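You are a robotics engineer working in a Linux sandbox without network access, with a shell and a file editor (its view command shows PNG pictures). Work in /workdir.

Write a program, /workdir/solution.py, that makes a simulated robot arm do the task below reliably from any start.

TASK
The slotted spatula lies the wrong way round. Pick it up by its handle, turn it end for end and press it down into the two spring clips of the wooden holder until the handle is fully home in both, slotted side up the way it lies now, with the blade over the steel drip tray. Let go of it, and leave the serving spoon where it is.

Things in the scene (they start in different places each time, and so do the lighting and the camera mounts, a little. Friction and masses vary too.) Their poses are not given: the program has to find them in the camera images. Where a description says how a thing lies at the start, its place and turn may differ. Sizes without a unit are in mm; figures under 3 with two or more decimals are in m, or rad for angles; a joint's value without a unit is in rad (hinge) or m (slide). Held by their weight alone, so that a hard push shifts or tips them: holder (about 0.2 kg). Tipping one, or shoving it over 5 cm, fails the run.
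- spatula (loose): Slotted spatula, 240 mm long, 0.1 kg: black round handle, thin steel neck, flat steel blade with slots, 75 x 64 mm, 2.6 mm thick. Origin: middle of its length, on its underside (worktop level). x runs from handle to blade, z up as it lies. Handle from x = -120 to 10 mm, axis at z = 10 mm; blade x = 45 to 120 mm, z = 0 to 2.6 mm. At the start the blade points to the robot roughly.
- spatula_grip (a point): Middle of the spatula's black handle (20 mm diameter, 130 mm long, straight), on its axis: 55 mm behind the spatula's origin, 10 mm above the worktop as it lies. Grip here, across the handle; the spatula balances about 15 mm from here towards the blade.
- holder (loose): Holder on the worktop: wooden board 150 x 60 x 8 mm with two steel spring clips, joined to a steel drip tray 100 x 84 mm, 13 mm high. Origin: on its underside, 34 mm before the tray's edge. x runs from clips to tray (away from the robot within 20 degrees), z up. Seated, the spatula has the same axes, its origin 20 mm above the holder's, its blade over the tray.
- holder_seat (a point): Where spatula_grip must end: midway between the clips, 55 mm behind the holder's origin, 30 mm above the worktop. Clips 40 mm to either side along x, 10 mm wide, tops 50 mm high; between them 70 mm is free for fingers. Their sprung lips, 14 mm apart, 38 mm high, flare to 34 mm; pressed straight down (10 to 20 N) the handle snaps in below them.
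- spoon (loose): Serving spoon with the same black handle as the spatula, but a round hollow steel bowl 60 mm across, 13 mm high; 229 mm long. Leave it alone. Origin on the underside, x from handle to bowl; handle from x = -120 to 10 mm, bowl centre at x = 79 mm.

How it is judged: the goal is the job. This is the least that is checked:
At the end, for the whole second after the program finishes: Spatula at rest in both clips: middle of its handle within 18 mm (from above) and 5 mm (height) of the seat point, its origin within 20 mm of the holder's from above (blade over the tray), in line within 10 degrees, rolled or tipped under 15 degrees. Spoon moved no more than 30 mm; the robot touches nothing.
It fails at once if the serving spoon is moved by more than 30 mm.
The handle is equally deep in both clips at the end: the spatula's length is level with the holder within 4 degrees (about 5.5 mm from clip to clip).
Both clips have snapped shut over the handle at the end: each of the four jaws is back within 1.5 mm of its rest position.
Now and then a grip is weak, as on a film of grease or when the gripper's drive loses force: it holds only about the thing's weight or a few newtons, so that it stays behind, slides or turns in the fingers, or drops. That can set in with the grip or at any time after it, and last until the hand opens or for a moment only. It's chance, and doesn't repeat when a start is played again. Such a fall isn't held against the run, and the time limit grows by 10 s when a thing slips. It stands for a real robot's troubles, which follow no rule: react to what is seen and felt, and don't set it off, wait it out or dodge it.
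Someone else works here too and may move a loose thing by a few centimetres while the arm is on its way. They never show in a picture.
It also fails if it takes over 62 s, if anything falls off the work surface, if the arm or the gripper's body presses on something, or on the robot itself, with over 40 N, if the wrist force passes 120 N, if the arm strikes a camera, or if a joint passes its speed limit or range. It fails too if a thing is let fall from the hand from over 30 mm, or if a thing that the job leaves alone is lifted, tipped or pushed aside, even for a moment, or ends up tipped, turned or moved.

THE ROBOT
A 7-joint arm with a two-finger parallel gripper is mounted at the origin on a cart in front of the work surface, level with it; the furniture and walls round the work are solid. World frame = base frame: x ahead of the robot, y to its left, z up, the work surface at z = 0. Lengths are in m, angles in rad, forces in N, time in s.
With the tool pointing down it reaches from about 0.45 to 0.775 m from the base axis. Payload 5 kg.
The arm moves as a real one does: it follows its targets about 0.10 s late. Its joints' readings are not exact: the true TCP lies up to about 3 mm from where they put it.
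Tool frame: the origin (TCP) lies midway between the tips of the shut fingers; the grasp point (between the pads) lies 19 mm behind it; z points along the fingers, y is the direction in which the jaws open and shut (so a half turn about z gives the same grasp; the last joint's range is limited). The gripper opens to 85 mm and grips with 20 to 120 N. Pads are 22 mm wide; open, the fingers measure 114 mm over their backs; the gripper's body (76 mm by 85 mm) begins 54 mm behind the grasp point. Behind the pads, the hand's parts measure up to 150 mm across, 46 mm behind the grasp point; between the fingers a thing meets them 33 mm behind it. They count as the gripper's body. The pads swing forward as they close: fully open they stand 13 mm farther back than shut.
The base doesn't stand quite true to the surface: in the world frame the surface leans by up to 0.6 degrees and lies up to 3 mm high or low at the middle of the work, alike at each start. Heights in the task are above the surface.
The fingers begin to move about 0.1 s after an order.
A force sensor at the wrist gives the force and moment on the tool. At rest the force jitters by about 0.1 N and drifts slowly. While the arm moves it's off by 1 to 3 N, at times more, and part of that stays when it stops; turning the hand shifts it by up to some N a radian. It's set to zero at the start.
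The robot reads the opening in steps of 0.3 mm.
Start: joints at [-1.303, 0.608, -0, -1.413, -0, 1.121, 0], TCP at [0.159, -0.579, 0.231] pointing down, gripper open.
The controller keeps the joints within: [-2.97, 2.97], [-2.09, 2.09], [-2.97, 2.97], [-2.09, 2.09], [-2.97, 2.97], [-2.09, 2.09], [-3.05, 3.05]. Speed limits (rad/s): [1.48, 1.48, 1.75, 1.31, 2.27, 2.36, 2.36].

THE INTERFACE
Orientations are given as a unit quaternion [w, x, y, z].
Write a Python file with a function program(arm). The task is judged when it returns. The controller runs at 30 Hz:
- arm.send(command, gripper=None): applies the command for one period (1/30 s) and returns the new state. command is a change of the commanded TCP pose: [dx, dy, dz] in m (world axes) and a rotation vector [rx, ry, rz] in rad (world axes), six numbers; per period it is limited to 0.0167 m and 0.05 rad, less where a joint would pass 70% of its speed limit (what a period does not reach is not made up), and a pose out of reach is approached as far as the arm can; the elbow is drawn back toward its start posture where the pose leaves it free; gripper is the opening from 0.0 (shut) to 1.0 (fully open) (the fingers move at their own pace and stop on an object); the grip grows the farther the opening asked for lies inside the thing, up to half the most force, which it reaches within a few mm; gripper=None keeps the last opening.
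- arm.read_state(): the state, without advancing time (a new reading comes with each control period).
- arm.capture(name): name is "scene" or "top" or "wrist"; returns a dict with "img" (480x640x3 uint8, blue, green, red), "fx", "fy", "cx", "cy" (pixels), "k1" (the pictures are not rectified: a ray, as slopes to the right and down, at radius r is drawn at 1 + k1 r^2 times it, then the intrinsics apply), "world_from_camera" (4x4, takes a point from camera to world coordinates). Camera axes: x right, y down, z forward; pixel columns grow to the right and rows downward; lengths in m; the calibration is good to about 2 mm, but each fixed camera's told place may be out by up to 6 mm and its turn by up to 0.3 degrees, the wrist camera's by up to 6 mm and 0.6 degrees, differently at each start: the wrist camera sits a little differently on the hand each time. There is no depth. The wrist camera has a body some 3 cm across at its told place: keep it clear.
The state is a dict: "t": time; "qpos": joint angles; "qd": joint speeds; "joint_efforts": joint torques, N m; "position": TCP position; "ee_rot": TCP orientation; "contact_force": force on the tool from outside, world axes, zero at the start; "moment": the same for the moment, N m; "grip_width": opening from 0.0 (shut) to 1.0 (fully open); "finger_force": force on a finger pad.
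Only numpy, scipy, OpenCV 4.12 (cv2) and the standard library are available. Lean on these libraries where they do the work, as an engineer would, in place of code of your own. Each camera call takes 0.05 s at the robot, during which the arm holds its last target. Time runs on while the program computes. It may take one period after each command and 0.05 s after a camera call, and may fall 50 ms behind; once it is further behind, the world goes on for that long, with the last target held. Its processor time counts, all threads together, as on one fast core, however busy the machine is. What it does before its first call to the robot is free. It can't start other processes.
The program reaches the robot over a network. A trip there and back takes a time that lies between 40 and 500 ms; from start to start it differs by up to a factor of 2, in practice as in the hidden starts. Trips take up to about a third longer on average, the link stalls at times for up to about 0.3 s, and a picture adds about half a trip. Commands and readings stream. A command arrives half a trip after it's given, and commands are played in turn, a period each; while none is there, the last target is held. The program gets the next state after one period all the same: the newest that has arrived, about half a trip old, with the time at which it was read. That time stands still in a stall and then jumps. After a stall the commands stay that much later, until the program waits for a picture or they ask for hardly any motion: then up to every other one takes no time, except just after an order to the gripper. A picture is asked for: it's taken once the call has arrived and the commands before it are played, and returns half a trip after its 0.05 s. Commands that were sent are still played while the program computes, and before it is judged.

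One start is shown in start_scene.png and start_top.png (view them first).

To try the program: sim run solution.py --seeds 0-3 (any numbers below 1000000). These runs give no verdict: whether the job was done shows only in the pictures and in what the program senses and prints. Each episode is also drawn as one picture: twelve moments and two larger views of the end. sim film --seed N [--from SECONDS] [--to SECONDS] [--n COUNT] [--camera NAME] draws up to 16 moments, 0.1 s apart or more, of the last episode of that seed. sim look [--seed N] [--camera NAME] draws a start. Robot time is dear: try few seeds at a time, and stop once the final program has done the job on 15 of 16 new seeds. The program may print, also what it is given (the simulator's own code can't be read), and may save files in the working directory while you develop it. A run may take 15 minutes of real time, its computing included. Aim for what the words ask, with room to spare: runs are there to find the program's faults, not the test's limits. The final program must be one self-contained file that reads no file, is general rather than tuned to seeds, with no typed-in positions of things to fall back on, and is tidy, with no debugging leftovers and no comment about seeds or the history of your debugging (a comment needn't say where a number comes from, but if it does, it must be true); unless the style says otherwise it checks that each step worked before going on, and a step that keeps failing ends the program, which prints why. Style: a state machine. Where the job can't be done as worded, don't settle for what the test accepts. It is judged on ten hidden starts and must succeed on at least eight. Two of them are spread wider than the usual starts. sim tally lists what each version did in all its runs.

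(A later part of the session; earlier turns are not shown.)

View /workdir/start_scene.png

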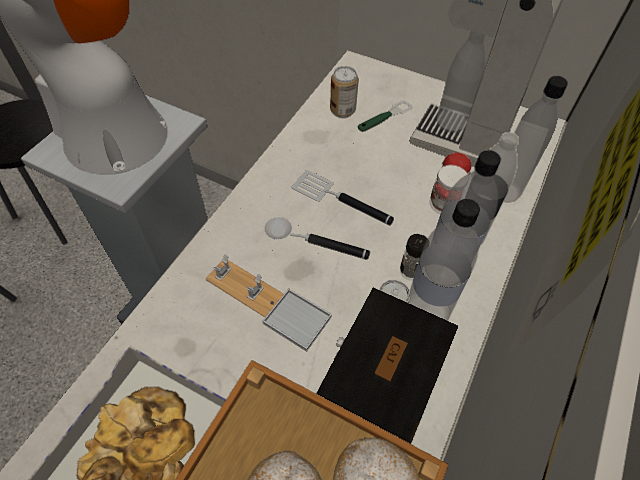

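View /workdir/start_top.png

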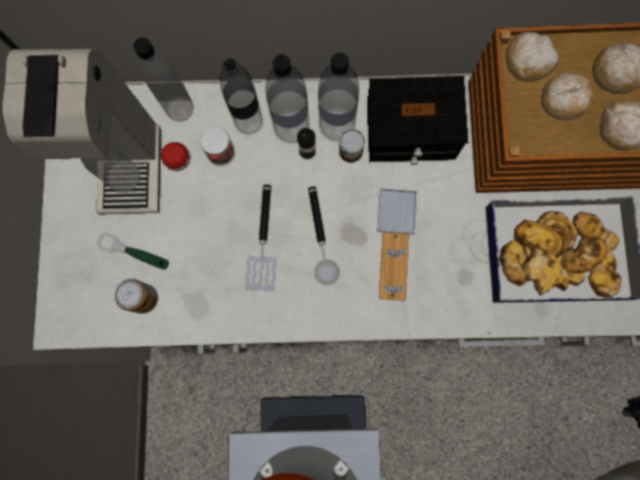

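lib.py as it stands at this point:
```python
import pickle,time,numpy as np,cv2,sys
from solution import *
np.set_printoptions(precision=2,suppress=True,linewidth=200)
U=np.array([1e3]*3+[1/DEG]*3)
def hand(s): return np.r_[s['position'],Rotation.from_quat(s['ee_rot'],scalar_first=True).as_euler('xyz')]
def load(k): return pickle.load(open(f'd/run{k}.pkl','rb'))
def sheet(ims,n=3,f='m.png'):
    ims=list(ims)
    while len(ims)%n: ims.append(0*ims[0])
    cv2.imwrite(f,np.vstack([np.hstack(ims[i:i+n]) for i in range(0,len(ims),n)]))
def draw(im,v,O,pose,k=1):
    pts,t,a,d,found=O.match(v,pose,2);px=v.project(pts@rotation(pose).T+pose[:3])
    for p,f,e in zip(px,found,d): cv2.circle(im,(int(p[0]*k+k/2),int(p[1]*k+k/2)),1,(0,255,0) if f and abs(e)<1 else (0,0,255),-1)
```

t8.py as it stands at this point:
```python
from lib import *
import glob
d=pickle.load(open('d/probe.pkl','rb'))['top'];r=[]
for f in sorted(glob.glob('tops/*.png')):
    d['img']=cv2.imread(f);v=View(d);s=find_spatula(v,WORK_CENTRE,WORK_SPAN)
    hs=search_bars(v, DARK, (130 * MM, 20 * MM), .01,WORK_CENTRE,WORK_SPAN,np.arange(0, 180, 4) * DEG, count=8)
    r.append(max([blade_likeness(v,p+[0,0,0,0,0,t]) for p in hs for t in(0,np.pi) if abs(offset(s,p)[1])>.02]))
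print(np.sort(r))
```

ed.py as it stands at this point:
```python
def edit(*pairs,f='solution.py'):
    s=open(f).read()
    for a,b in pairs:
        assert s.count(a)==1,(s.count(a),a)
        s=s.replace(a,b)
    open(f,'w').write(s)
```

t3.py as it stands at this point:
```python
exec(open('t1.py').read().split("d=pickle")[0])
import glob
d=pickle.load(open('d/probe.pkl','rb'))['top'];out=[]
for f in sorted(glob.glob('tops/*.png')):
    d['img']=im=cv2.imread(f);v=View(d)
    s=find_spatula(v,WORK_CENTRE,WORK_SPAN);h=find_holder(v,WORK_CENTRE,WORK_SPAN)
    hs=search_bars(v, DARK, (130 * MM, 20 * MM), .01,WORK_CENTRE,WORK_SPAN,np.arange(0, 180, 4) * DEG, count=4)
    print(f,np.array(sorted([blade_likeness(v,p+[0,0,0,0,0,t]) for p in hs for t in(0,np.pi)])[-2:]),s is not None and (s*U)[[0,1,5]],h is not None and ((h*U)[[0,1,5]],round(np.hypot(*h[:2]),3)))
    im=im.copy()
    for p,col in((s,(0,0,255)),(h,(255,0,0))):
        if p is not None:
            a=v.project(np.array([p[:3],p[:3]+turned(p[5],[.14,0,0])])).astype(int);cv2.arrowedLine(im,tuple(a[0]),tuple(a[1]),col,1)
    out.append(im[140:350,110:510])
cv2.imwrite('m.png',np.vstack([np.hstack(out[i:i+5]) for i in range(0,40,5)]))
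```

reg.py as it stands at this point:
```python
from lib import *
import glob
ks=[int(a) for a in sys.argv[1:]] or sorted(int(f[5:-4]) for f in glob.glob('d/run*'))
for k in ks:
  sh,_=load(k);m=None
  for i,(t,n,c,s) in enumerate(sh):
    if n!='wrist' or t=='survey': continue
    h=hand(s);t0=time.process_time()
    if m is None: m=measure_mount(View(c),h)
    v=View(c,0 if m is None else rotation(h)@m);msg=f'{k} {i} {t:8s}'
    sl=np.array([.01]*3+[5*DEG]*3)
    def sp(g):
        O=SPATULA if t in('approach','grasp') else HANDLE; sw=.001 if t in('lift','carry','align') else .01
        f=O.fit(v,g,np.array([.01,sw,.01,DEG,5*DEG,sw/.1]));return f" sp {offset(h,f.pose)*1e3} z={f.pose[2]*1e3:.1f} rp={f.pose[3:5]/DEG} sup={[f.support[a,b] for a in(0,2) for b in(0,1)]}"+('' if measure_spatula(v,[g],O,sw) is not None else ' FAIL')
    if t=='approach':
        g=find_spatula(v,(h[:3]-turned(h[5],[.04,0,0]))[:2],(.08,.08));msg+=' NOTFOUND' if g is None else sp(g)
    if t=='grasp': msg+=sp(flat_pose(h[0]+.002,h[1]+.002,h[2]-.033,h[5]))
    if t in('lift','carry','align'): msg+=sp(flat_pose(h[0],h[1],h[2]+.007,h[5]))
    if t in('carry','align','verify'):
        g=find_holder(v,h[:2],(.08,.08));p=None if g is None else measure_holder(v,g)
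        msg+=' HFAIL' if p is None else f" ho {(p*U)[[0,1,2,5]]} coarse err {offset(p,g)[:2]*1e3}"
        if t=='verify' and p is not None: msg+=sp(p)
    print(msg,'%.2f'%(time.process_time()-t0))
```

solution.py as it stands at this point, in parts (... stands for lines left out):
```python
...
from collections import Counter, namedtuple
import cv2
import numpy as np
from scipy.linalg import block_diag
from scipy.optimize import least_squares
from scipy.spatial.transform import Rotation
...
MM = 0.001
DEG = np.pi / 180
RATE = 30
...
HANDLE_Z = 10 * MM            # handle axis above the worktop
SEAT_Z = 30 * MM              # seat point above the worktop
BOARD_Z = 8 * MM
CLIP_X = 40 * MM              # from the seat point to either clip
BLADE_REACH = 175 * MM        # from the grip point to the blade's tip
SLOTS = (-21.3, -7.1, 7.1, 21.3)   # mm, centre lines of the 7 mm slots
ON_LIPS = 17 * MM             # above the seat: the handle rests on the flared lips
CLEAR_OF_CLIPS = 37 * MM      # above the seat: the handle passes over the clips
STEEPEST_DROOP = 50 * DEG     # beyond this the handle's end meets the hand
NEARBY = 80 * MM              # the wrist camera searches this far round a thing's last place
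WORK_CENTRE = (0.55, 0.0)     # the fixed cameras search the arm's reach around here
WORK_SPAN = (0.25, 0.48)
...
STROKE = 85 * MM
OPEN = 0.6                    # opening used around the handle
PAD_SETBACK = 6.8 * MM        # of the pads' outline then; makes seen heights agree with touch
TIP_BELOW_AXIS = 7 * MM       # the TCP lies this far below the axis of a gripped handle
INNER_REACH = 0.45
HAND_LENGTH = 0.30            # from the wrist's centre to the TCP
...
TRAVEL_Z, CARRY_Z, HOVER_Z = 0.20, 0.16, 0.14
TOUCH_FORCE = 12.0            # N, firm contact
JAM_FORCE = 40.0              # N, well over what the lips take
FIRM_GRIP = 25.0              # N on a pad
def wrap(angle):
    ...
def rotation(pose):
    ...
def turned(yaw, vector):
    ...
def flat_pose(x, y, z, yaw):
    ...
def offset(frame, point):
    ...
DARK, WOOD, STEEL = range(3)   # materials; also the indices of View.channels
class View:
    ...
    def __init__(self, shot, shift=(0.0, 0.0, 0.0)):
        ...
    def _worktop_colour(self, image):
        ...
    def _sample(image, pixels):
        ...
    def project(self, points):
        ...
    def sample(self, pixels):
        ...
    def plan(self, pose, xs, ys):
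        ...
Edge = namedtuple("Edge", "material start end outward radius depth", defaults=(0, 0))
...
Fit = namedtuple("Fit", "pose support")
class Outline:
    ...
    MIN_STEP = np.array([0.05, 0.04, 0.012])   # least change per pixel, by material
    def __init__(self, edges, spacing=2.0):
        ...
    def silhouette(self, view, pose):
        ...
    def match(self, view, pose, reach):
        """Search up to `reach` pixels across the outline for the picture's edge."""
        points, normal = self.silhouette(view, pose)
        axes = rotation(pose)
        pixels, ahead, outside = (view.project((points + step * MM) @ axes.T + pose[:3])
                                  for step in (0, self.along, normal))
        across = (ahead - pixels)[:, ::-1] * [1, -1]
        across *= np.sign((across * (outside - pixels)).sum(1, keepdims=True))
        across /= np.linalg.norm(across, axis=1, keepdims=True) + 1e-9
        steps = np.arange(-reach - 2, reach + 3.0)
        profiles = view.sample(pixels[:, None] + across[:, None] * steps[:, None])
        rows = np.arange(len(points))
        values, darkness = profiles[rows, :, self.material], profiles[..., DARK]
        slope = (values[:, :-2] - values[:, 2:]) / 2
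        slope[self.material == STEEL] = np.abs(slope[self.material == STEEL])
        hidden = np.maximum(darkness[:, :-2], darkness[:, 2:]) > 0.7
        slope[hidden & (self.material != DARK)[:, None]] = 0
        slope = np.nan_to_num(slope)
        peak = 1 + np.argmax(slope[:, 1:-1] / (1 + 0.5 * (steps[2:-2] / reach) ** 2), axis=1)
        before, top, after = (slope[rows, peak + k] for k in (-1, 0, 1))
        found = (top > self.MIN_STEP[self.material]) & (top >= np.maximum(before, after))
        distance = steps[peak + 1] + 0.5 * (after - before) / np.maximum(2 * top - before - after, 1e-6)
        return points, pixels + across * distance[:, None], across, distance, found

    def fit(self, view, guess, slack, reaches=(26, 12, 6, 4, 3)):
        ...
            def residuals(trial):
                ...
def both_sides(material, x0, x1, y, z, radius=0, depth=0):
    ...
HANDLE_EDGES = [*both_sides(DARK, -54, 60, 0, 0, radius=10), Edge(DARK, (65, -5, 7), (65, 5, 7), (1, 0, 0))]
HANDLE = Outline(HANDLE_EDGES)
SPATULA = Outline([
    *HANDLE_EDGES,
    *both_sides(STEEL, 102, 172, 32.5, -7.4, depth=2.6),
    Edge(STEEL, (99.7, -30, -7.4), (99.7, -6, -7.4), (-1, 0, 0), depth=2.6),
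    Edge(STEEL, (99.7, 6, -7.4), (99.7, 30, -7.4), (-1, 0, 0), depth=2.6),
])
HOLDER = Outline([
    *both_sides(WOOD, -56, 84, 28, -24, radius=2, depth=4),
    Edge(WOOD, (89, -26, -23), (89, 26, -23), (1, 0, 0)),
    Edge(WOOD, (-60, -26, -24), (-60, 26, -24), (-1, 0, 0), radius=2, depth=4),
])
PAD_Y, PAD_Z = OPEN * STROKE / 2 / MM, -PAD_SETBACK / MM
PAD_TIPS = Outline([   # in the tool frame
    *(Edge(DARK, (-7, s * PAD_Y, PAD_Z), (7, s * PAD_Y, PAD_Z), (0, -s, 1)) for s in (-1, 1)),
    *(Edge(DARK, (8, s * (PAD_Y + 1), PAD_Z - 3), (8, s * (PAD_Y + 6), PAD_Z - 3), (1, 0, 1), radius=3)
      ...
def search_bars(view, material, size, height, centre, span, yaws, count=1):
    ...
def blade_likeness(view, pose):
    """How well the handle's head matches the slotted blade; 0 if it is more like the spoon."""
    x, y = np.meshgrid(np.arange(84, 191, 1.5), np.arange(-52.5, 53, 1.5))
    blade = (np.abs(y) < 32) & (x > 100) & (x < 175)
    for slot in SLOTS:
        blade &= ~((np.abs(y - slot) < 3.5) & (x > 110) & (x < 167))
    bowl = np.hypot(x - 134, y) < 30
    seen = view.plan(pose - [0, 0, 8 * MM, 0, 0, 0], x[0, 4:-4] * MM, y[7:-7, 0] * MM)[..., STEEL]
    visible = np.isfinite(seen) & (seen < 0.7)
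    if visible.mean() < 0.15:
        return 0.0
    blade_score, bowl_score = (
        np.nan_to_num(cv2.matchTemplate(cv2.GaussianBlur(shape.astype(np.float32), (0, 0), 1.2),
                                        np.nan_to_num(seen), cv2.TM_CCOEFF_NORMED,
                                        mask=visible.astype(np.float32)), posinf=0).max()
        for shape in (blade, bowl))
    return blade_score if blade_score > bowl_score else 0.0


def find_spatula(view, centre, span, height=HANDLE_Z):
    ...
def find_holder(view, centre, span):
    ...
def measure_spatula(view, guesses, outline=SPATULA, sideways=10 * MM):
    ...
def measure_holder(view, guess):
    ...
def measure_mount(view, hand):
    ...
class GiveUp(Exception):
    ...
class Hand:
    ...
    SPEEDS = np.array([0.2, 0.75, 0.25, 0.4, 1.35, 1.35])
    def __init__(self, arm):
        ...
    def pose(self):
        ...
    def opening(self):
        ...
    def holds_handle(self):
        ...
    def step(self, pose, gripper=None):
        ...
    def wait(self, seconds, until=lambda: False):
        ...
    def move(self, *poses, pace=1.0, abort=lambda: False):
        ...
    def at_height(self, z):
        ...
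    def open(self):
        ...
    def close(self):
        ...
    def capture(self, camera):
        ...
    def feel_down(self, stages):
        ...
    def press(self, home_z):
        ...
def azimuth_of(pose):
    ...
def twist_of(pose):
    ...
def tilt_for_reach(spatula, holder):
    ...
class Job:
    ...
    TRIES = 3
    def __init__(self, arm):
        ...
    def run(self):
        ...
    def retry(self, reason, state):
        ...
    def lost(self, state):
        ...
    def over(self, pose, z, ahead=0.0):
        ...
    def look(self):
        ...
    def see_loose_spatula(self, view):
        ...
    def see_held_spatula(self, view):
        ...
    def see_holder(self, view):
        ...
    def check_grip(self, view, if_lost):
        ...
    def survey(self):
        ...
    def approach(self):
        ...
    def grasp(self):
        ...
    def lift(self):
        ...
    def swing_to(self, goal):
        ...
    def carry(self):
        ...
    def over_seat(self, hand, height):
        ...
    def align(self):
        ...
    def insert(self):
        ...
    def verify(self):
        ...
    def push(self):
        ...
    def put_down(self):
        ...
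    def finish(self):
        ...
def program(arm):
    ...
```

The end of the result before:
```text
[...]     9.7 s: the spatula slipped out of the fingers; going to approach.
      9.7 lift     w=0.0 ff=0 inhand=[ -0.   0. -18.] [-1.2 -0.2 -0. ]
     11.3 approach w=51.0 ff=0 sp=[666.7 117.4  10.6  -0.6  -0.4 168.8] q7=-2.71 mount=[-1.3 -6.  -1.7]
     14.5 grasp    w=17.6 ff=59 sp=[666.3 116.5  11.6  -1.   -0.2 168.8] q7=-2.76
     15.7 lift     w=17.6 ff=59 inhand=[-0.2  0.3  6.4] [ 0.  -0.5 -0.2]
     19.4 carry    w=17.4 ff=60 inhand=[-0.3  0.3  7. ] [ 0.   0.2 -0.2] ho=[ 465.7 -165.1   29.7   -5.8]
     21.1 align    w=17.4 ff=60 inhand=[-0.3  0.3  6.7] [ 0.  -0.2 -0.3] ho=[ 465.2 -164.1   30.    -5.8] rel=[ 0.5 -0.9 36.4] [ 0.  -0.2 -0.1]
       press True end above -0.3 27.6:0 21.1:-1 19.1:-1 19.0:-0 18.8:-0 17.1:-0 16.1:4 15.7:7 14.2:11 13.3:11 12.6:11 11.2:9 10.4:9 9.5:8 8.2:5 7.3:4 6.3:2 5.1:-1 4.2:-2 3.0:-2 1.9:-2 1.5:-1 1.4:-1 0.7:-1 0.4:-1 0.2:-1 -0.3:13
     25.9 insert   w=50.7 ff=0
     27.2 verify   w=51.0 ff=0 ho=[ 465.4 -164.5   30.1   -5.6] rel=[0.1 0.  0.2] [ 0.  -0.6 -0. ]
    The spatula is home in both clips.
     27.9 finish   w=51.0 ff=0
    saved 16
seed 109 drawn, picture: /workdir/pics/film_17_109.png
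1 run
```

```bash
cd /workdir; cat > t8.py <<'E'
from lib import *
import glob
d=pickle.load(open('d/probe.pkl','rb'))['top'];r=[]
for f in sorted(glob.glob('tops/*.png'))[:16]:
    d['img']=cv2.imread(f);v=View(d);s=find_spatula(v,WORK_CENTRE,WORK_SPAN)
    hs=search_bars(v, DARK, (130 * MM, 20 * MM), .01,WORK_CENTRE,WORK_SPAN,np.arange(0, 180, 4) * DEG, count=8)
    print(max([(round(float(blade_likeness(v,p+[0,0,0,0,0,t])),2),i,tuple(np.round((p*U)[[0,1,5]]).tolist()),t>0) for i,p in enumerate(hs) for t in(0,np.pi) if abs(offset(s,p)[1])>.02]))
o=[]
for k in range(2,17):
  sh,_=load(k)
  for i,(t,n,c,s) in enumerate(sh):
    if n=='wrist' and t in('approach','grasp') and i<6:
        h=hand(s);v=View(c);axes=rotation(h)
        gs=[h+np.r_[axes @ [x, y, 0] * MM,0,0,0] for x in range(-9, 10, 3) for y in range(-9, 10, 3)]
        g=max(gs,key=lambda p: PAD_TIPS.match(v, p, 6)[-1].sum())
        f=PAD_TIPS.fit(v,g,np.array([8 * MM] * 3 + [1e-6] * 3), reaches=(8, 4, 2));m=measure_mount(v,h)
        print(k,i,(h[:3]-g[:3])@axes*1e3,(h[:3]-f.pose[:3])@axes*1e3,dict(f.support),'' if m is not None else 'FAIL')
        if m is None: im=c['img'].copy();draw(im,v,PAD_TIPS,f.pose);o.append(im)
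sheet(o)
E
python3 t8.py
```

View /workdir/m.png

```text
(0.28, 4, (508.0, 387.0, 68.0), False)
(0.47, 3, (520.0, -408.0, 176.0), True)
(0.26, 6, (565.0, 105.0, 164.0), True)
(0.63, 3, (502.0, -408.0, 0.0), False)
(0.27, 7, (538.0, -15.0, 4.0), True)
(0.49, 3, (559.0, -438.0, 0.0), False)
(0.55, 2, (526.0, -405.0, 0.0), False)
(0.53, 4, (538.0, -432.0, 0.0), False)
(0.48, 5, (550.0, -444.0, 176.0), True)
(0.53, 3, (520.0, -432.0, 0.0), False)
(0.46, 5, (517.0, -420.0, 176.0), True)
(0.47, 3, (538.0, -450.0, 0.0), False)
(0.55, 3, (511.0, -444.0, 0.0), False)
(0.51, 3, (541.0, -417.0, 176.0), True)
(0.71, 0, (607.0, -246.0, 0.0), False)
(0.4, 5, (538.0, -435.0, 176.0), True)
2 1 [3. 3. 0.] [ 2.88  3.36 -0.93] {(0, False): 44, (0, True): 18} 
2 2 [3. 3. 0.] [ 2.87  3.35 -0.92] {(0, False): 44, (0, True): 17} 
3 1 [ 3. -3. -0.] [ 4.8  -1.44 -3.11] {(0, False): 43, (0, True): 18} 
3 3 [ 3. -3.  0.] [ 4.82 -1.45 -3.11] {(0, False): 44, (0, True): 18} 
3 4 [ 3. -3. -0.] [ 4.81 -1.44 -3.08] {(0, False): 44, (0, True): 18} 
4 1 [0. 0. 0.] [ 0.08 -0.74  0.64] {(0, False): 44, (0, True): 18} 
4 5 [0. 0. 0.] [ 0.09 -0.73  0.65] {(0, False): 44, (0, True): 18} 
5 1 [0. 0. 0.] [ 0.1  -0.75  0.6 ] {(0, False): 26, (0, True): 18} FAIL
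5 5 [0. 0. 0.] [ 0.15 -0.74  0.67] {(0, False): 44, (0, True): 18} 
6 1 [-3.  3. -0.] [-0.54  2.35 -3.84] {(0, False): 44, (0, True): 17} 
6 2 [-3.  3.  0.] [-0.51  2.35 -3.85] {(0, False): 44, (0, True): 13} 
7 1 [0. 0. 0.] [ 2.2   1.23 -4.45] {(0, False): 44, (0, True): 18} 
7 2 [0. 0. 0.] [ 2.2   1.22 -4.45] {(0, False): 44, (0, True): 18} 
7 4 [0. 0. 0.] [ 2.27  1.21 -4.44] {(0, False): 44, (0, True): 18} 
8 1 [0. 0. 0.] [-0.01 -0.79  0.85] {(0, False): 29, (0, True): 18} FAIL
8 2 [0. 0. 0.] [ 0.08 -0.74  0.66] {(0, False): 44, (0, True): 18} 
9 1 [0. 0. 0.] [ 2.41 -0.59 -5.34] {(0, False): 44, (0, True): 18} 
9 2 [0. 0. 0.] [ 2.4  -0.59 -5.34] {(0, False): 44, (0, True): 18} 
10 1 [ 0. -3.  0.] [-0.36 -3.85 -0.92] {(0, False): 44, (0, True): 13} 
10 2 [ 0. -3.  0.] [-0.47 -3.85 -0.93] {(0, False): 44, (0, True): 18} 
11 1 [ 3. -0. -0.] [ 2.37 -1.64 -1.64] {(0, False): 44, (0, True): 17} 
11 2 [ 3. -3. -0.] [ 2.37 -1.66 -1.66] {(0, False): 44, (0, True): 17} 
12 1 [-6.  0.  0.] [-4.6  -1.   -2.52] {(0, False): 44, (0, True): 18} 
12 2 [-6. -3.  0.] [-4.6  -1.07 -2.5 ] {(0, False): 44, (0, True): 18} 
13 1 [-6.  0.  0.] [-2.06 -0.3  -8.15] {(0, False): 44, (0, True): 18} 
13 2 [-6. -0.  0.] [-2.07 -0.3  -8.15] {(0, False): 44, (0, True): 18} 
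13 5 [-6. -0. -0.] [-2.01 -0.28 -8.14] {(0, False): 44, (0, True): 18} 
14 1 [ 3. -3. -0.] [ 3.   -0.92 -4.1 ] {(0, False): 44, (0, True): 1} FAIL
14 2 [ 3. -0. -0.] [ 3.   -0.91 -4.12] {(0, False): 44, (0, True): 1} FAIL
14 3 [3. 0. 0.] [ 4.29 -0.91 -4.11] {(0, False): 44, (0, True): 10} 
14 4 [ 3.  0. -0.] [ 4.47 -0.91 -4.11] {(0, False): 44, (0, True): 18} 
15 1 [-0. -6.  0.] [-0.52 -5.64 -1.19] {(0, False): 44, (0, True): 18} 
15 2 [-0. -6. -0.] [-0.52 -5.6  -1.17] {(0, False): 44, (0, True): 18} 
16 1 [ 0. -6. -0.] [-1.25 -5.95 -1.67] {(0, False): 44, (0, True): 15} 
16 2 [ 0. -6. -0.] [-1.27 -5.95 -1.65] {(0, False): 44, (0, True): 17} 
16 4 [ 0. -6. -0.] [-1.22 -6.03 -1.61] {(0, False): 44, (0, True): 18} 
16 5 [ 0. -6. -0.] [-1.31 -6.01 -1.64] {(0, False): 44, (0, True): 18}
```

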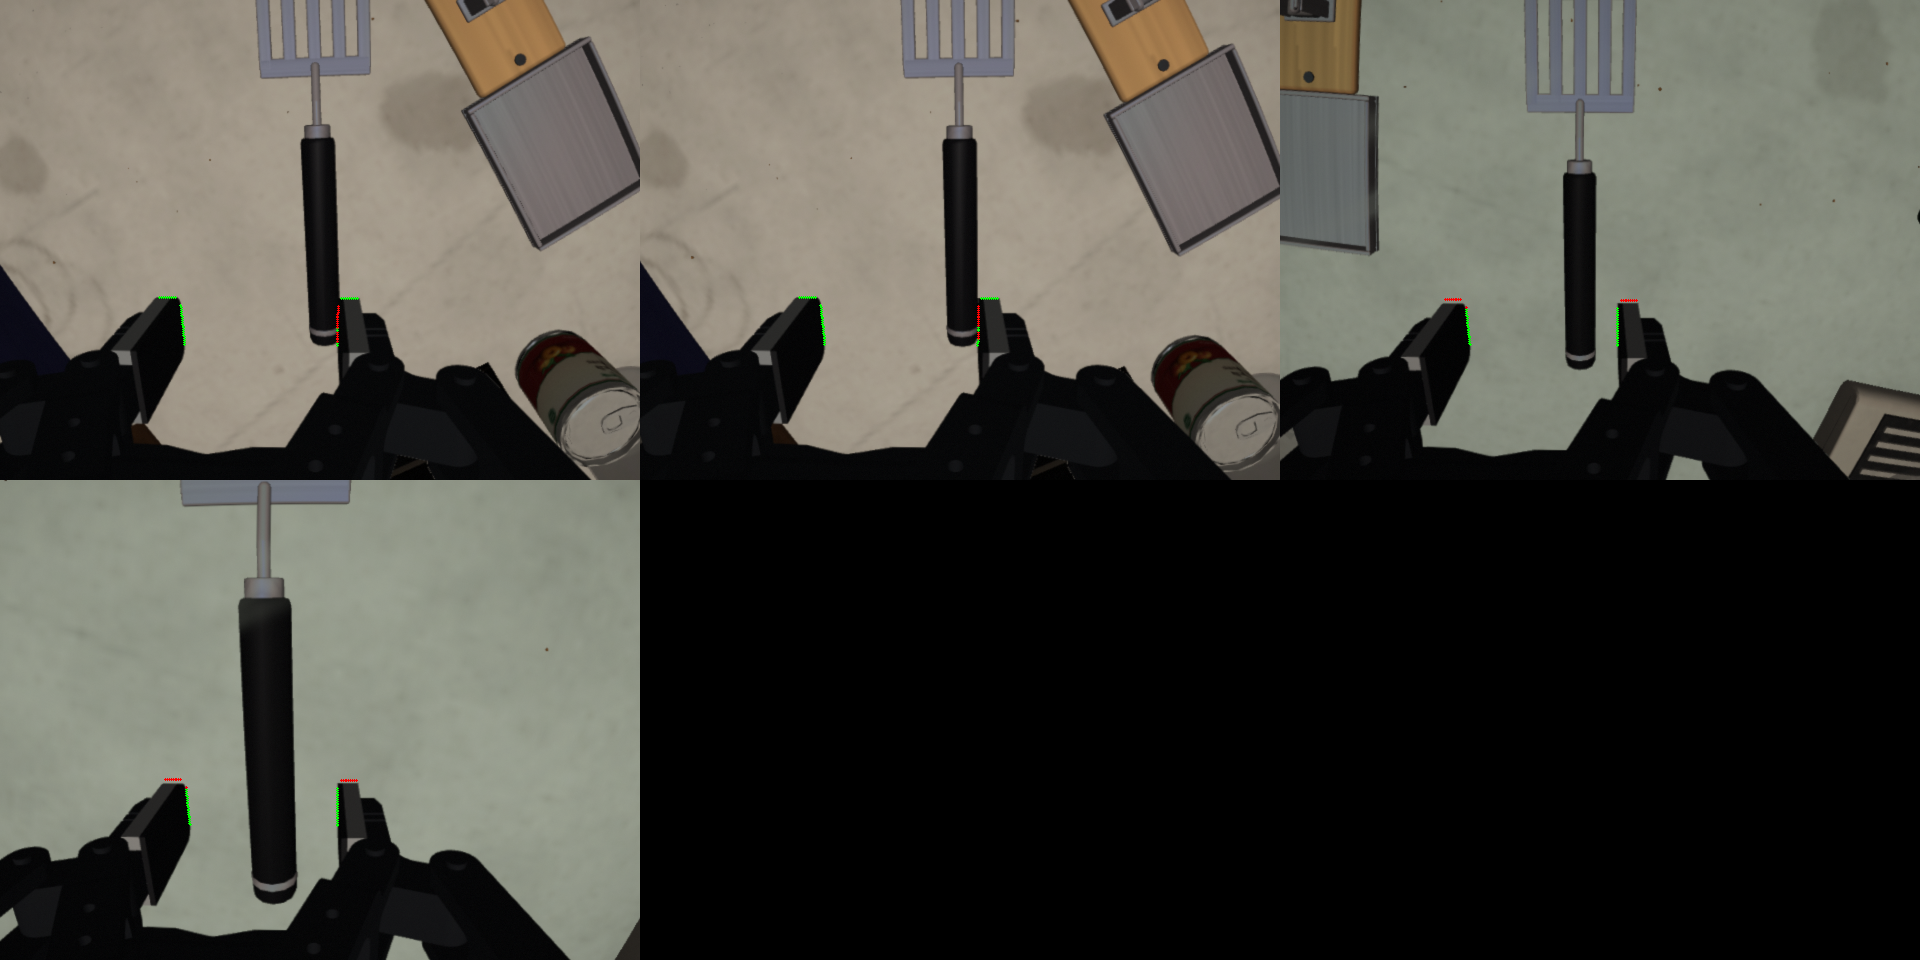

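```bash
cd /workdir; python3 -c "import scipy;print(scipy.__version__)"; cat > t9.py <<'E'
from lib import *
import solution as S
ls=S.least_squares
def spy(f,x,**k):
    r=ls(f,x,**k);print(x*1e3,r.x*1e3,r.nfev,r.status,len(r.fun),r.cost);return r
S.least_squares=spy
sh,_=load(14);t,n,c,s=sh[1];h=hand(s);v=View(c)
print(measure_mount(v,h))
g=h+np.r_[rotation(h)@[-.003,.003,0],0,0,0]
pts,t,a,d,f=PAD_TIPS.match(v,g,8);print(d[-18:],f[-18:])
E
python3 t9.py
```

```text
1.16.1
[0. 0. 0. 0. 0. 0.] [-175.3   260.99 -511.7     0.01    0.      0.04] 8 4 56 0.4480379968367347
[-175.3   260.99 -511.7     0.01    0.      0.04] [-148.94  260.25 -512.22    0.14   -0.      0.36] 4 2 68 1.675773157099515
[-148.94  260.25 -512.22    0.14   -0.      0.36] [   0.13  260.36 -513.      0.01   -0.01    0.14] 3 4 50 0.8267356102470426
None
[    0.9      1.26     1.27     1.22     1.17     1.27     1.28     1.27     1.3      2.51     2.53     2.54     2.54     2.49     2.5     -9.44 -7201.99 -4384.17] [ True  True  True  True  True  True  True  True  True False False False False  True False False False False]
```

```bash
cd /workdir; python3 - <<'E'
from ed import edit
edit(
('''        peak = 1 + np.argmax(slope[:, 1:-1] / (1 + 0.5 * (steps[2:-2] / reach) ** 2), axis=1)
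''','''        peaks = slope[:, 1:-1] * (slope[:, 1:-1] >= np.maximum(slope[:, :-2], slope[:, 2:]))
        peak = 1 + np.argmax(peaks / (1 + 0.5 * (steps[2:-2] / reach) ** 2), axis=1)   # prefer near ones
'''),
("        found = (top > self.MIN_STEP[self.material]) & (top >= np.maximum(before, after))\n","        found = peaks[rows, peak - 1] > self.MIN_STEP[self.material]\n"),
("reaches=(8, 4, 2))","reaches=(10, 5, 3))"),
('''    visible = np.isfinite(seen) & (seen < 0.7)
''','''    # Leave out dark things with their blurred rims, and what lies outside the picture.
    visible = cv2.erode((np.nan_to_num(seen, nan=1.0) < 0.7).astype(np.uint8), np.ones((9, 9)))
'''),
("if visible.mean() < 0.15:","if visible.mean() < 0.2:"),
)
E
python3 t8.py 2>&1 | cut -c1-150; python3 t3.py | cut -c1-30 | tr '\n' ' '; python3 reg.py | cut -c1-170 | grep -v -e lift -e grasp
```

```text
(0.28, 4, (508.0, 387.0, 68.0), False)
(0.53, 3, (520.0, -408.0, 176.0), True)
(0.26, 6, (565.0, 105.0, 164.0), True)
(0.45, 4, (484.0, 375.0, 76.0), False)
(0.27, 7, (538.0, -15.0, 4.0), True)
(0.52, 3, (559.0, -438.0, 0.0), False)
(0.55, 2, (526.0, -405.0, 0.0), False)
(0.56, 4, (538.0, -432.0, 0.0), False)
(0.57, 5, (550.0, -444.0, 176.0), True)
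(0.71, 3, (520.0, -432.0, 0.0), False)
(0.47, 5, (517.0, -420.0, 176.0), True)
(0.31, 4, (487.0, -450.0, 0.0), False)
(0.55, 3, (511.0, -444.0, 0.0), False)
(0.5, 3, (541.0, -417.0, 176.0), True)
(0.73, 3, (532.0, -429.0, 0.0), False)
(0.41, 5, (538.0, -435.0, 176.0), True)
2 1 [3. 3. 0.] [ 2.88  3.36 -0.93] {(0, False): 44, (0, True): 18} 
2 2 [3. 3. 0.] [ 2.88  3.35 -0.92] {(0, False): 44, (0, True): 18} 
3 1 [ 3. -3. -0.] [ 4.89 -1.44 -3.11] {(0, False): 44, (0, True): 18} 
3 3 [ 3. -3.  0.] [ 4.91 -1.45 -3.11] {(0, False): 44, (0, True): 18} 
3 4 [ 3. -3. -0.] [ 4.9  -1.44 -3.08] {(0, False): 44, (0, True): 18} 
4 1 [0. 0. 0.] [ 0.08 -0.74  0.64] {(0, False): 44, (0, True): 18} 
4 5 [0. 0. 0.] [ 0.09 -0.73  0.65] {(0, False): 44, (0, True): 18} 
5 1 [0. 0. 0.] [ 0.1  -0.75  0.6 ] {(0, False): 27, (0, True): 18} FAIL
5 5 [0. 0. 0.] [ 0.15 -0.74  0.67] {(0, False): 44, (0, True): 18} 
6 1 [-3.  3. -0.] [-0.53  2.35 -3.84] {(0, False): 44, (0, True): 18} 
6 2 [-3.  3.  0.] [-0.53  2.35 -3.85] {(0, False): 44, (0, True): 18} 
7 1 [0. 0. 0.] [ 2.2   1.23 -4.45] {(0, False): 44, (0, True): 18} 
7 2 [0. 0. 0.] [ 2.2   1.22 -4.45] {(0, False): 44, (0, True): 18} 
7 4 [0. 0. 0.] [ 2.27  1.21 -4.44] {(0, False): 44, (0, True): 18} 
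8 1 [0. 0. 0.] [ 0.01 -0.78  0.81] {(0, False): 29, (0, True): 18} FAIL
8 2 [0. 0. 0.] [ 0.08 -0.74  0.66] {(0, False): 44, (0, True): 18} 
9 1 [0. 0. 0.] [ 2.41 -0.59 -5.34] {(0, False): 44, (0, True): 18} 
9 2 [0. 0. 0.] [ 2.4  -0.59 -5.34] {(0, False): 44, (0, True): 18} 
10 1 [ 0. -3.  0.] [-0.36 -3.84 -0.94] {(0, False): 44, (0, True): 18} 
10 2 [ 0. -3.  0.] [-0.37 -3.85 -0.94] {(0, False): 44, (0, True): 18} 
11 1 [ 3. -3. -0.] [ 2.43 -1.64 -1.66] {(0, False): 44, (0, True): 18} 
11 2 [ 3. -3. -0.] [ 2.42 -1.66 -1.66] {(0, False): 44, (0, True): 18} 
12 1 [-6.  0.  0.] [-4.61 -1.   -2.49] {(0, False): 44, (0, True): 18} 
12 2 [-6. -0.  0.] [-4.6  -1.07 -2.5 ] {(0, False): 44, (0, True): 18} 
13 1 [-6.  0.  0.] [-2.06 -0.3  -8.15] {(0, False): 44, (0, True): 18} 
13 2 [-6. -0.  0.] [-2.07 -0.3  -8.15] {(0, False): 44, (0, True): 18} 
13 5 [-6. -0. -0.] [-2.01 -0.28 -8.14] {(0, False): 44, (0, True): 18} 
14 1 [ 3. -0. -0.] [ 4.2  -0.92 -4.1 ] {(0, False): 44, (0, True): 18} 
14 2 [ 3. -0. -0.] [ 4.2  -0.91 -4.12] {(0, False): 44, (0, True): 18} 
14 3 [3. 0. 0.] [ 4.28 -0.91 -4.11] {(0, False): 44, (0, True): 18} 
14 4 [ 3.  0. -0.] [ 4.2  -0.91 -4.11] {(0, False): 44, (0, True): 18} 
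15 1 [-0. -6.  0.] [-0.52 -5.64 -1.19] {(0, False): 44, (0, True): 18} 
15 2 [-0. -6. -0.] [-0.52 -5.6  -1.17] {(0, False): 44, (0, True): 18} 
16 1 [ 0. -6. -0.] [-1.18 -5.95 -1.66] {(0, False): 44, (0, True): 18} 
16 2 [ 0. -6. -0.] [-1.2  -5.95 -1.65] {(0, False): 44, (0, True): 18} 
16 4 [ 0. -6. -0.] [-1.14 -6.03 -1.61] {(0, False): 44, (0, True): 18} 
16 5 [ 0. -6. -0.] [-1.2  -6.01 -1.64] {(0, False): 44, (0, True): 18} 
tops/100.png [0.22 0.89] [589. tops/101.png [0.53 0.88] [ 517 tops/102.png [0.15 0.87] [ 595 tops/103.png [0.16 0.89] [ 607 tops/104.png [0.13 0.89] [ 538 tops/105.png [0.52 0.9 ] [ 556 tops/106.png [0.55 0.88] [ 649 tops/107.png [0.45 0.86] [ 619 tops/108.png [0.14 0.9 ] [ 598 tops/109.png [0.71 0.9 ] [628. tops/110.png [0.42 0.9 ] [ 604 tops/111.png [0.31 0.92] [ 580 tops/112.png [0.55 0.93] [ 508 tops/113.png [0.5  0.86] [ 628 tops/114.png [0.73 0.91] [ 520 tops/115.png [0.14 0.93] [ 562 tops/116.png [0.51 0.92] [583. tops/117.png [0.72 0.84] [ 517 tops/118.png [0.48 0.84] [ 625 tops/119.png [0.21 0.87] [637. tops/120.png [0.31 0.9 ] [ 523 tops/121.png [0.54 0.88] [ 601 tops/122.png [0.21 0.9 ] [517. tops/123.png [0.22 0.9 ] [604. tops/124.png [0.15 0.88] [ 556 tops/125.png [0.16 0.89] [ 532 tops/126.png [0.14 0.87] [ 577 tops/127.png [0.49 0.87] [ 592 tops/128.png [0.62 0.9 ] [ 565 tops/129.png [0.33 0.9 ] [601. tops/130.png [0.41 0.88] [ 538 tops/131.png [0.54 0.88] [568. tops/132.png [0.31 0.89] [ 541 tops/133.png [0.53 0.85] [ 502 tops/134.png [0.53 0.91] [ 634 tops/135.png [0.5  0.89] [ 562 tops/136.png [0.16 0.9 ] [ 583 tops/137.png [0.15 0.85] [ 595 tops/138.png [0.53 0.9 ] [ 544 tops/139.png [0.49 0.9 ] [ 526 2 1 approach sp [   2.14    1.05 -110.42] z=9.6 rp=[-0.41  0.42] sup=[118, 7, 21, 28] 0.39
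2 4 carry    sp [0.56 0.59 9.54] z=169.5 rp=[0.01 0.64] sup=[67, 7, 0, 0] ho [ 414.54 -128.27   30.62   15.91] coarse err [-0.17 -1.98] 0.19
2 5 align    sp [0.52 0.64 9.47] z=69.2 rp=[0.01 0.79] sup=[67, 7, 0, 0] ho [ 414.61 -128.48   29.92   15.89] coarse err [ 7.2  -0.14] 0.17
2 6 verify   ho [ 414.6  -128.62   29.91   16.02] coarse err [1.54 1.32] sp [  0.6    0.56 -32.36] z=29.2 rp=[-0.02 -0.34] sup=[88, 7, 0, 0] 0.18
3 1 approach sp [ -25.86    5.38 -109.64] z=10.4 rp=[-0.39 -0.5 ] sup=[118, 7, 56, 28] 0.36
3 3 approach sp [  -5.35    3.6  -109.16] z=10.9 rp=[-0.1  -0.11] sup=[118, 7, 35, 28] 0.28
3 6 carry    sp [0.27 0.39 9.63] z=169.6 rp=[0.   0.36] sup=[69, 7, 0, 0] ho [459.86 224.21  31.21 -14.01] coarse err [ 0.32 -0.96] 0.20
3 7 align    sp [0.28 0.38 9.62] z=70.4 rp=[0.   0.19] sup=[70, 7, 0, 0] ho [459.72 224.65  30.07 -13.99] coarse err [1.13 0.13] 0.18
3 8 carry    sp [0.3  0.38 9.64] z=169.6 rp=[0.   0.37] sup=[69, 7, 0, 0] ho [459.7  224.49  30.33 -14.  ] coarse err [ 1.99 -2.15] 0.19
3 9 align    sp [0.3  0.38 9.62] z=70.3 rp=[0.   0.18] sup=[70, 7, 0, 0] ho [459.72 224.84  30.12 -13.99] coarse err [0.92 0.18] 0.26
3 10 verify   ho [459.57 224.67  30.42 -13.84] coarse err [-0.66  0.04] sp [  0.43   0.14 -31.38] z=30.4 rp=[-0.02 -0.42] sup=[91, 7, 0, 0] 0.20
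4 1 approach NOTFOUND 0.25
4 5 approach sp [  -0.18   -1.98 -109.45] z=10.6 rp=[-0.21  0.11] sup=[118, 7, 24, 28] 0.27
4 9 approach sp [  -0.18   -2.   -109.48] z=10.5 rp=[-0.21  0.1 ] sup=[118, 7, 24, 28] 0.48
4 13 approach sp [  -0.19   -1.98 -109.49] z=10.5 rp=[-0.22  0.09] sup=[118, 7, 24, 28] 0.49
5 1 approach sp [ -14.18  -20.17 -128.35] z=11.7 rp=[-0.08  0.05] sup=[109, 7, 43, 28] 0.35
5 5 approach sp [ -41.91    0.5  -129.63] z=10.4 rp=[-0.24 -0.32] sup=[118, 7, 71, 28] 0.35
5 9 approach sp [ -35.22    0.75 -129.65] z=10.3 rp=[-0.32 -0.32] sup=[118, 7, 64, 28] 0.29
5 13 approach sp [ -35.2     0.76 -129.51] z=10.5 rp=[-0.26 -0.15] sup=[118, 7, 65, 28] 0.27
6 1 approach sp [ -41.21   -5.23 -129.04] z=11.0 rp=[-0.35  0.11] sup=[118, 7, 70, 28] 0.51
6 6 approach sp [ -37.62   -2.37 -130.03] z=10.0 rp=[-0.53 -0.28] sup=[118, 7, 66, 28] 0.29
6 9 carry    sp [-0.53  0.36  6.75] z=166.7 rp=[0.   0.57] sup=[67, 7, 0, 0] ho [444.63 190.41  30.71   5.34] coarse err [-0.63 -1.28] 0.20
6 10 align    sp [-0.53  0.38  6.73] z=68.1 rp=[0.   0.49] sup=[67, 7, 0, 0] ho [443.94 189.84  30.7    5.34] coarse err [ 1.62 -1.45] 0.21
6 11 verify   ho [444.05 189.79  30.49   5.31] coarse err [1.16 1.81] sp [ -0.12   0.34 -35.33] z=30.4 rp=[-0.01 -0.1 ] sup=[90, 7, 0, 0] 0.21
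7 1 approach sp [ -34.02    2.15 -130.1 ] z=9.9 rp=[-0.15 -0.83] sup=[118, 7, 66, 28] 0.36
7 4 approach sp [ -39.55    0.77 -129.12] z=10.9 rp=[-0.09 -0.16] sup=[118, 7, 72, 28] 0.27
7 7 approach sp [ -46.63    1.84 -128.81] z=11.2 rp=[-0.12 -0.19] sup=[118, 7, 74, 28] 0.23
7 10 approach sp [ -46.63    1.8  -128.7 ] z=11.3 rp=[-0.02 -0.17] sup=[118, 7, 74, 28] 0.30
7 13 approach sp [ -46.62    1.82 -128.65] z=11.3 rp=[-0.04 -0.15] sup=[118, 7, 74, 28] 0.34
8 1 approach sp [ -14.65  -19.81 -128.47] z=11.6 rp=[-0.06 -0.09] sup=[109, 7, 43, 28] 0.29
8 4 carry    sp [0.01 0.37 6.88] z=166.9 rp=[0.01 0.62] sup=[57, 7, 0, 0] ho [486.79 -66.4   29.6    3.07] coarse err [ 2.14 -1.21] 0.19
8 5 align    sp [0.02 0.43 6.78] z=66.9 rp=[0.01 0.28] sup=[70, 7, 0, 0] ho [487.03 -66.79  29.67   3.12] coarse err [ 0.61 -0.88] 0.18
8 6 verify   ho [487.15 -66.52  29.79   3.34] coarse err [0.94 1.42] sp [  0.05   0.58 -34.9 ] z=29.8 rp=[-0.01  0.14] sup=[88, 7, 0, 0] 0.18
9 1 approach sp [ -46.23   -5.74 -128.9 ] z=11.1 rp=[-0.22  0.12] sup=[118, 7, 74, 28] 0.45
9 4 carry    sp [-0.21  0.46  6.28] z=166.3 rp=[ 0.01 -0.17] sup=[67, 7, 0, 0] ho [528.86 -53.67  31.41   7.41] coarse err [ 2.21 -0.53] 0.27
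9 5 align    sp [-0.21  0.45  6.5 ] z=68.9 rp=[ 0.01 -0.23] sup=[70, 7, 0, 0] ho [528.21 -54.15  30.96   7.43] coarse err [2.05 1.27] 0.26
9 6 verify   ho [528.22 -54.26  30.73   7.72] coarse err [1.38 0.96] sp [  0.05   0.39 -35.6 ] z=30.4 rp=[-0.01 -0.25] sup=[88, 7, 0, 0] 0.23
10 1 approach sp [ -37.75    7.75 -131.22] z=8.8 rp=[-0.39 -0.22] sup=[118, 7, 67, 28] 0.32
10 4 carry    sp [-0.16  0.35  6.38] z=166.4 rp=[ 0.01 -0.22] sup=[64, 7, 0, 0] ho [425.35 130.32  31.28 -15.89] coarse err [ 2.37 -2.53] 0.14
10 5 align    sp [-0.17  0.39  6.56] z=68.5 rp=[ 0.01 -0.52] sup=[71, 7, 0, 0] ho [424.95 129.99  30.33 -15.91] coarse err [ 5.38 -0.99] 0.14
10 6 verify   ho [425.05 130.05  30.2  -15.8 ] coarse err [1.42 0.55] sp [ -0.09   0.31 -34.52] z=30.8 rp=[-0.01 -0.25] sup=[90, 7, 0, 0] 0.15
11 1 approach sp [ -39.73   -8.35 -127.62] z=12.4 rp=[-0.05  0.62] sup=[118, 7, 72, 28] 0.39
11 4 carry    sp [-0.33  0.36  6.44] z=166.4 rp=[0.  0.1] sup=[61, 7, 0, 0] ho [ 465.85 -172.95   30.92    6.18] coarse err [-0.81 -0.86] 0.23
11 5 align    sp [-0.29  0.43  6.24] z=68.1 rp=[ 0.01 -0.37] sup=[72, 7, 0, 0] ho [ 465.08 -173.28   30.79    6.18] coarse err [8.19 0.58] 0.23
11 6 verify   ho [ 465.09 -173.32   30.45    6.37] coarse err [1.49 1.  ] sp [ -0.01   0.34 -35.3 ] z=30.5 rp=[-0.   -0.62] sup=[88, 7, 0, 0] 0.22
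12 1 approach sp [ -34.64    1.65 -129.51] z=10.5 rp=[-0.84 -0.15] sup=[118, 7, 59, 28] 0.31
12 4 carry    sp [-0.15  0.45  6.83] z=166.8 rp=[0.01 0.22] sup=[68, 7, 0, 0] ho [481.56 111.58  31.12   4.06] coarse err [ 1.31 -2.15] 0.19
12 5 align    sp [-0.18  0.47  6.92] z=68.4 rp=[0.01 0.12] sup=[68, 7, 0, 0] ho [481.29 112.55  30.3    4.06] coarse err [1.48 0.67] 0.19
12 6 verify   ho [481.48 111.76  30.45   4.3 ] coarse err [ 0.97 -0.55] sp [  0.08  -0.03 -34.7 ] z=30.6 rp=[0.   0.34] sup=[91, 7, 0, 0] 0.18
13 1 approach sp [ -40.12   -3.4  -131.1 ] z=8.9 rp=[ 0.09 -0.1 ] sup=[118, 7, 69, 28] 0.34
13 4 carry    sp [-0.48  0.4   6.98] z=167.0 rp=[0.   0.19] sup=[52, 7, 0, 0] ho [ 443.04 -142.34   30.48   11.21] coarse err [ 1.24 -1.73] 0.21
13 5 approach sp [ -39.88   -0.5  -131.34] z=8.7 rp=[-0.17 -0.71] sup=[118, 7, 68, 28] 0.28
13 8 carry    sp [-0.45  0.42  6.9 ] z=166.9 rp=[0.   0.11] sup=[52, 7, 0, 0] ho [ 443.03 -142.35   30.49   11.21] coarse err [ 1.25 -1.73] 0.20
13 9 align    sp [-0.41  0.47  6.9 ] z=69.1 rp=[ 0.01 -0.31] sup=[67, 7, 0, 0] ho [ 441.85 -143.     30.09   11.23] coarse err [ 2.64 -0.43] 0.22
13 10 verify   ho [ 441.88 -142.9    29.66   11.42] coarse err [ 1.67 -0.75] sp [ -0.02   0.48 -35.62] z=29.5 rp=[ 0.01 -0.71] sup=[88, 7, 0, 0] 0.22
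14 1 approach sp [ -30.93   -5.33 -129.34] z=10.7 rp=[-0.21 -0.42] sup=[118, 7, 64, 28] 0.38
14 3 approach sp [ -35.85    0.92 -129.7 ] z=10.3 rp=[-0.19 -0.52] sup=[118, 7, 70, 28] 0.30
14 6 approach sp [ -40.12   -0.4  -129.61] z=10.4 rp=[-0.21 -0.66] sup=[118, 7, 74, 28] 0.27
14 9 carry    sp [-0.46  0.46  6.67] z=166.6 rp=[0.   0.11] sup=[61, 7, 0, 0] ho [445.38 -91.31  30.26   9.26] coarse err [ 1.9  -0.37] 0.20
14 10 align    sp [-0.38  0.55  6.58] z=67.1 rp=[ 0.01 -0.32] sup=[69, 7, 0, 0] ho [444.49 -91.39  30.35   9.27] coarse err [2.6 0.1] 0.18
14 11 insert   0.01
14 12 verify   ho [444.47 -91.52  30.27   9.39] coarse err [1.72 0.16] sp [ -0.44   0.44 -19.43] z=46.0 rp=[-0.   -0.67] sup=[110, 7, 0, 0] 0.17
14 13 verify   ho [444.36 -91.69  30.16   9.38] coarse err [1.5  0.75] sp [ -2.04  -0.15 -35.38] z=29.9 rp=[-0.01 -0.99] sup=[88, 7, 0, 0] 0.17
15 1 approach sp [ -56.51  -11.62 -128.71] z=11.3 rp=[-0.06  0.08] sup=[118, 7, 74, 28] 0.39
15 6 approach sp [ -48.08   -6.84 -129.6 ] z=10.4 rp=[-0.32 -0.49] sup=[118, 7, 74, 28] 0.32
15 9 carry    sp [-0.31  0.34  6.72] z=166.7 rp=[ 0.01 -0.63] sup=[59, 7, 0, 0] ho [445.23 -76.31  30.55   1.07] coarse err [ 1.7  -1.75] 0.16
15 10 align    sp [-0.3   0.27  6.45] z=67.2 rp=[ 0.01 -1.01] sup=[72, 7, 0, 0] ho [444.89 -76.32  29.94   1.05] coarse err [ 1.65 -1.04] 0.14
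15 11 verify   ho [444.88 -76.27  29.96   1.31] coarse err [ 1.29 -1.08] sp [ -0.15   0.2  -34.8 ] z=30.1 rp=[-0.01 -0.48] sup=[83, 7, 0, 0] 0.14
16 1 approach sp [ -34.26  -11.69 -128.09] z=11.9 rp=[-0.43 -0.02] sup=[118, 7, 62, 28] 0.26
16 4 approach sp [ -40.13   -0.97 -129.44] z=10.6 rp=[-0.59 -0.5 ] sup=[118, 7, 67, 28] 0.24
16 7 carry    sp [-0.2   0.29  6.89] z=166.9 rp=[ 0. -0.] sup=[56, 7, 0, 0] ho [ 465.74 -165.07   29.7    -5.81] coarse err [-0.64 -0.12] 0.15
16 8 align    sp [-0.19  0.34  6.68] z=66.3 rp=[ 0.01 -0.34] sup=[71, 7, 0, 0] ho [ 465.26 -164.14   30.02   -5.81] coarse err [1.67 0.38] 0.14
16 9 verify   ho [ 465.48 -164.54   30.12   -5.62] coarse err [ 1.15 -1.42] sp [  0.12   0.03 -34.81] z=30.2 rp=[-0.01 -0.54] sup=[88, 7, 0, 0] 0.15
```

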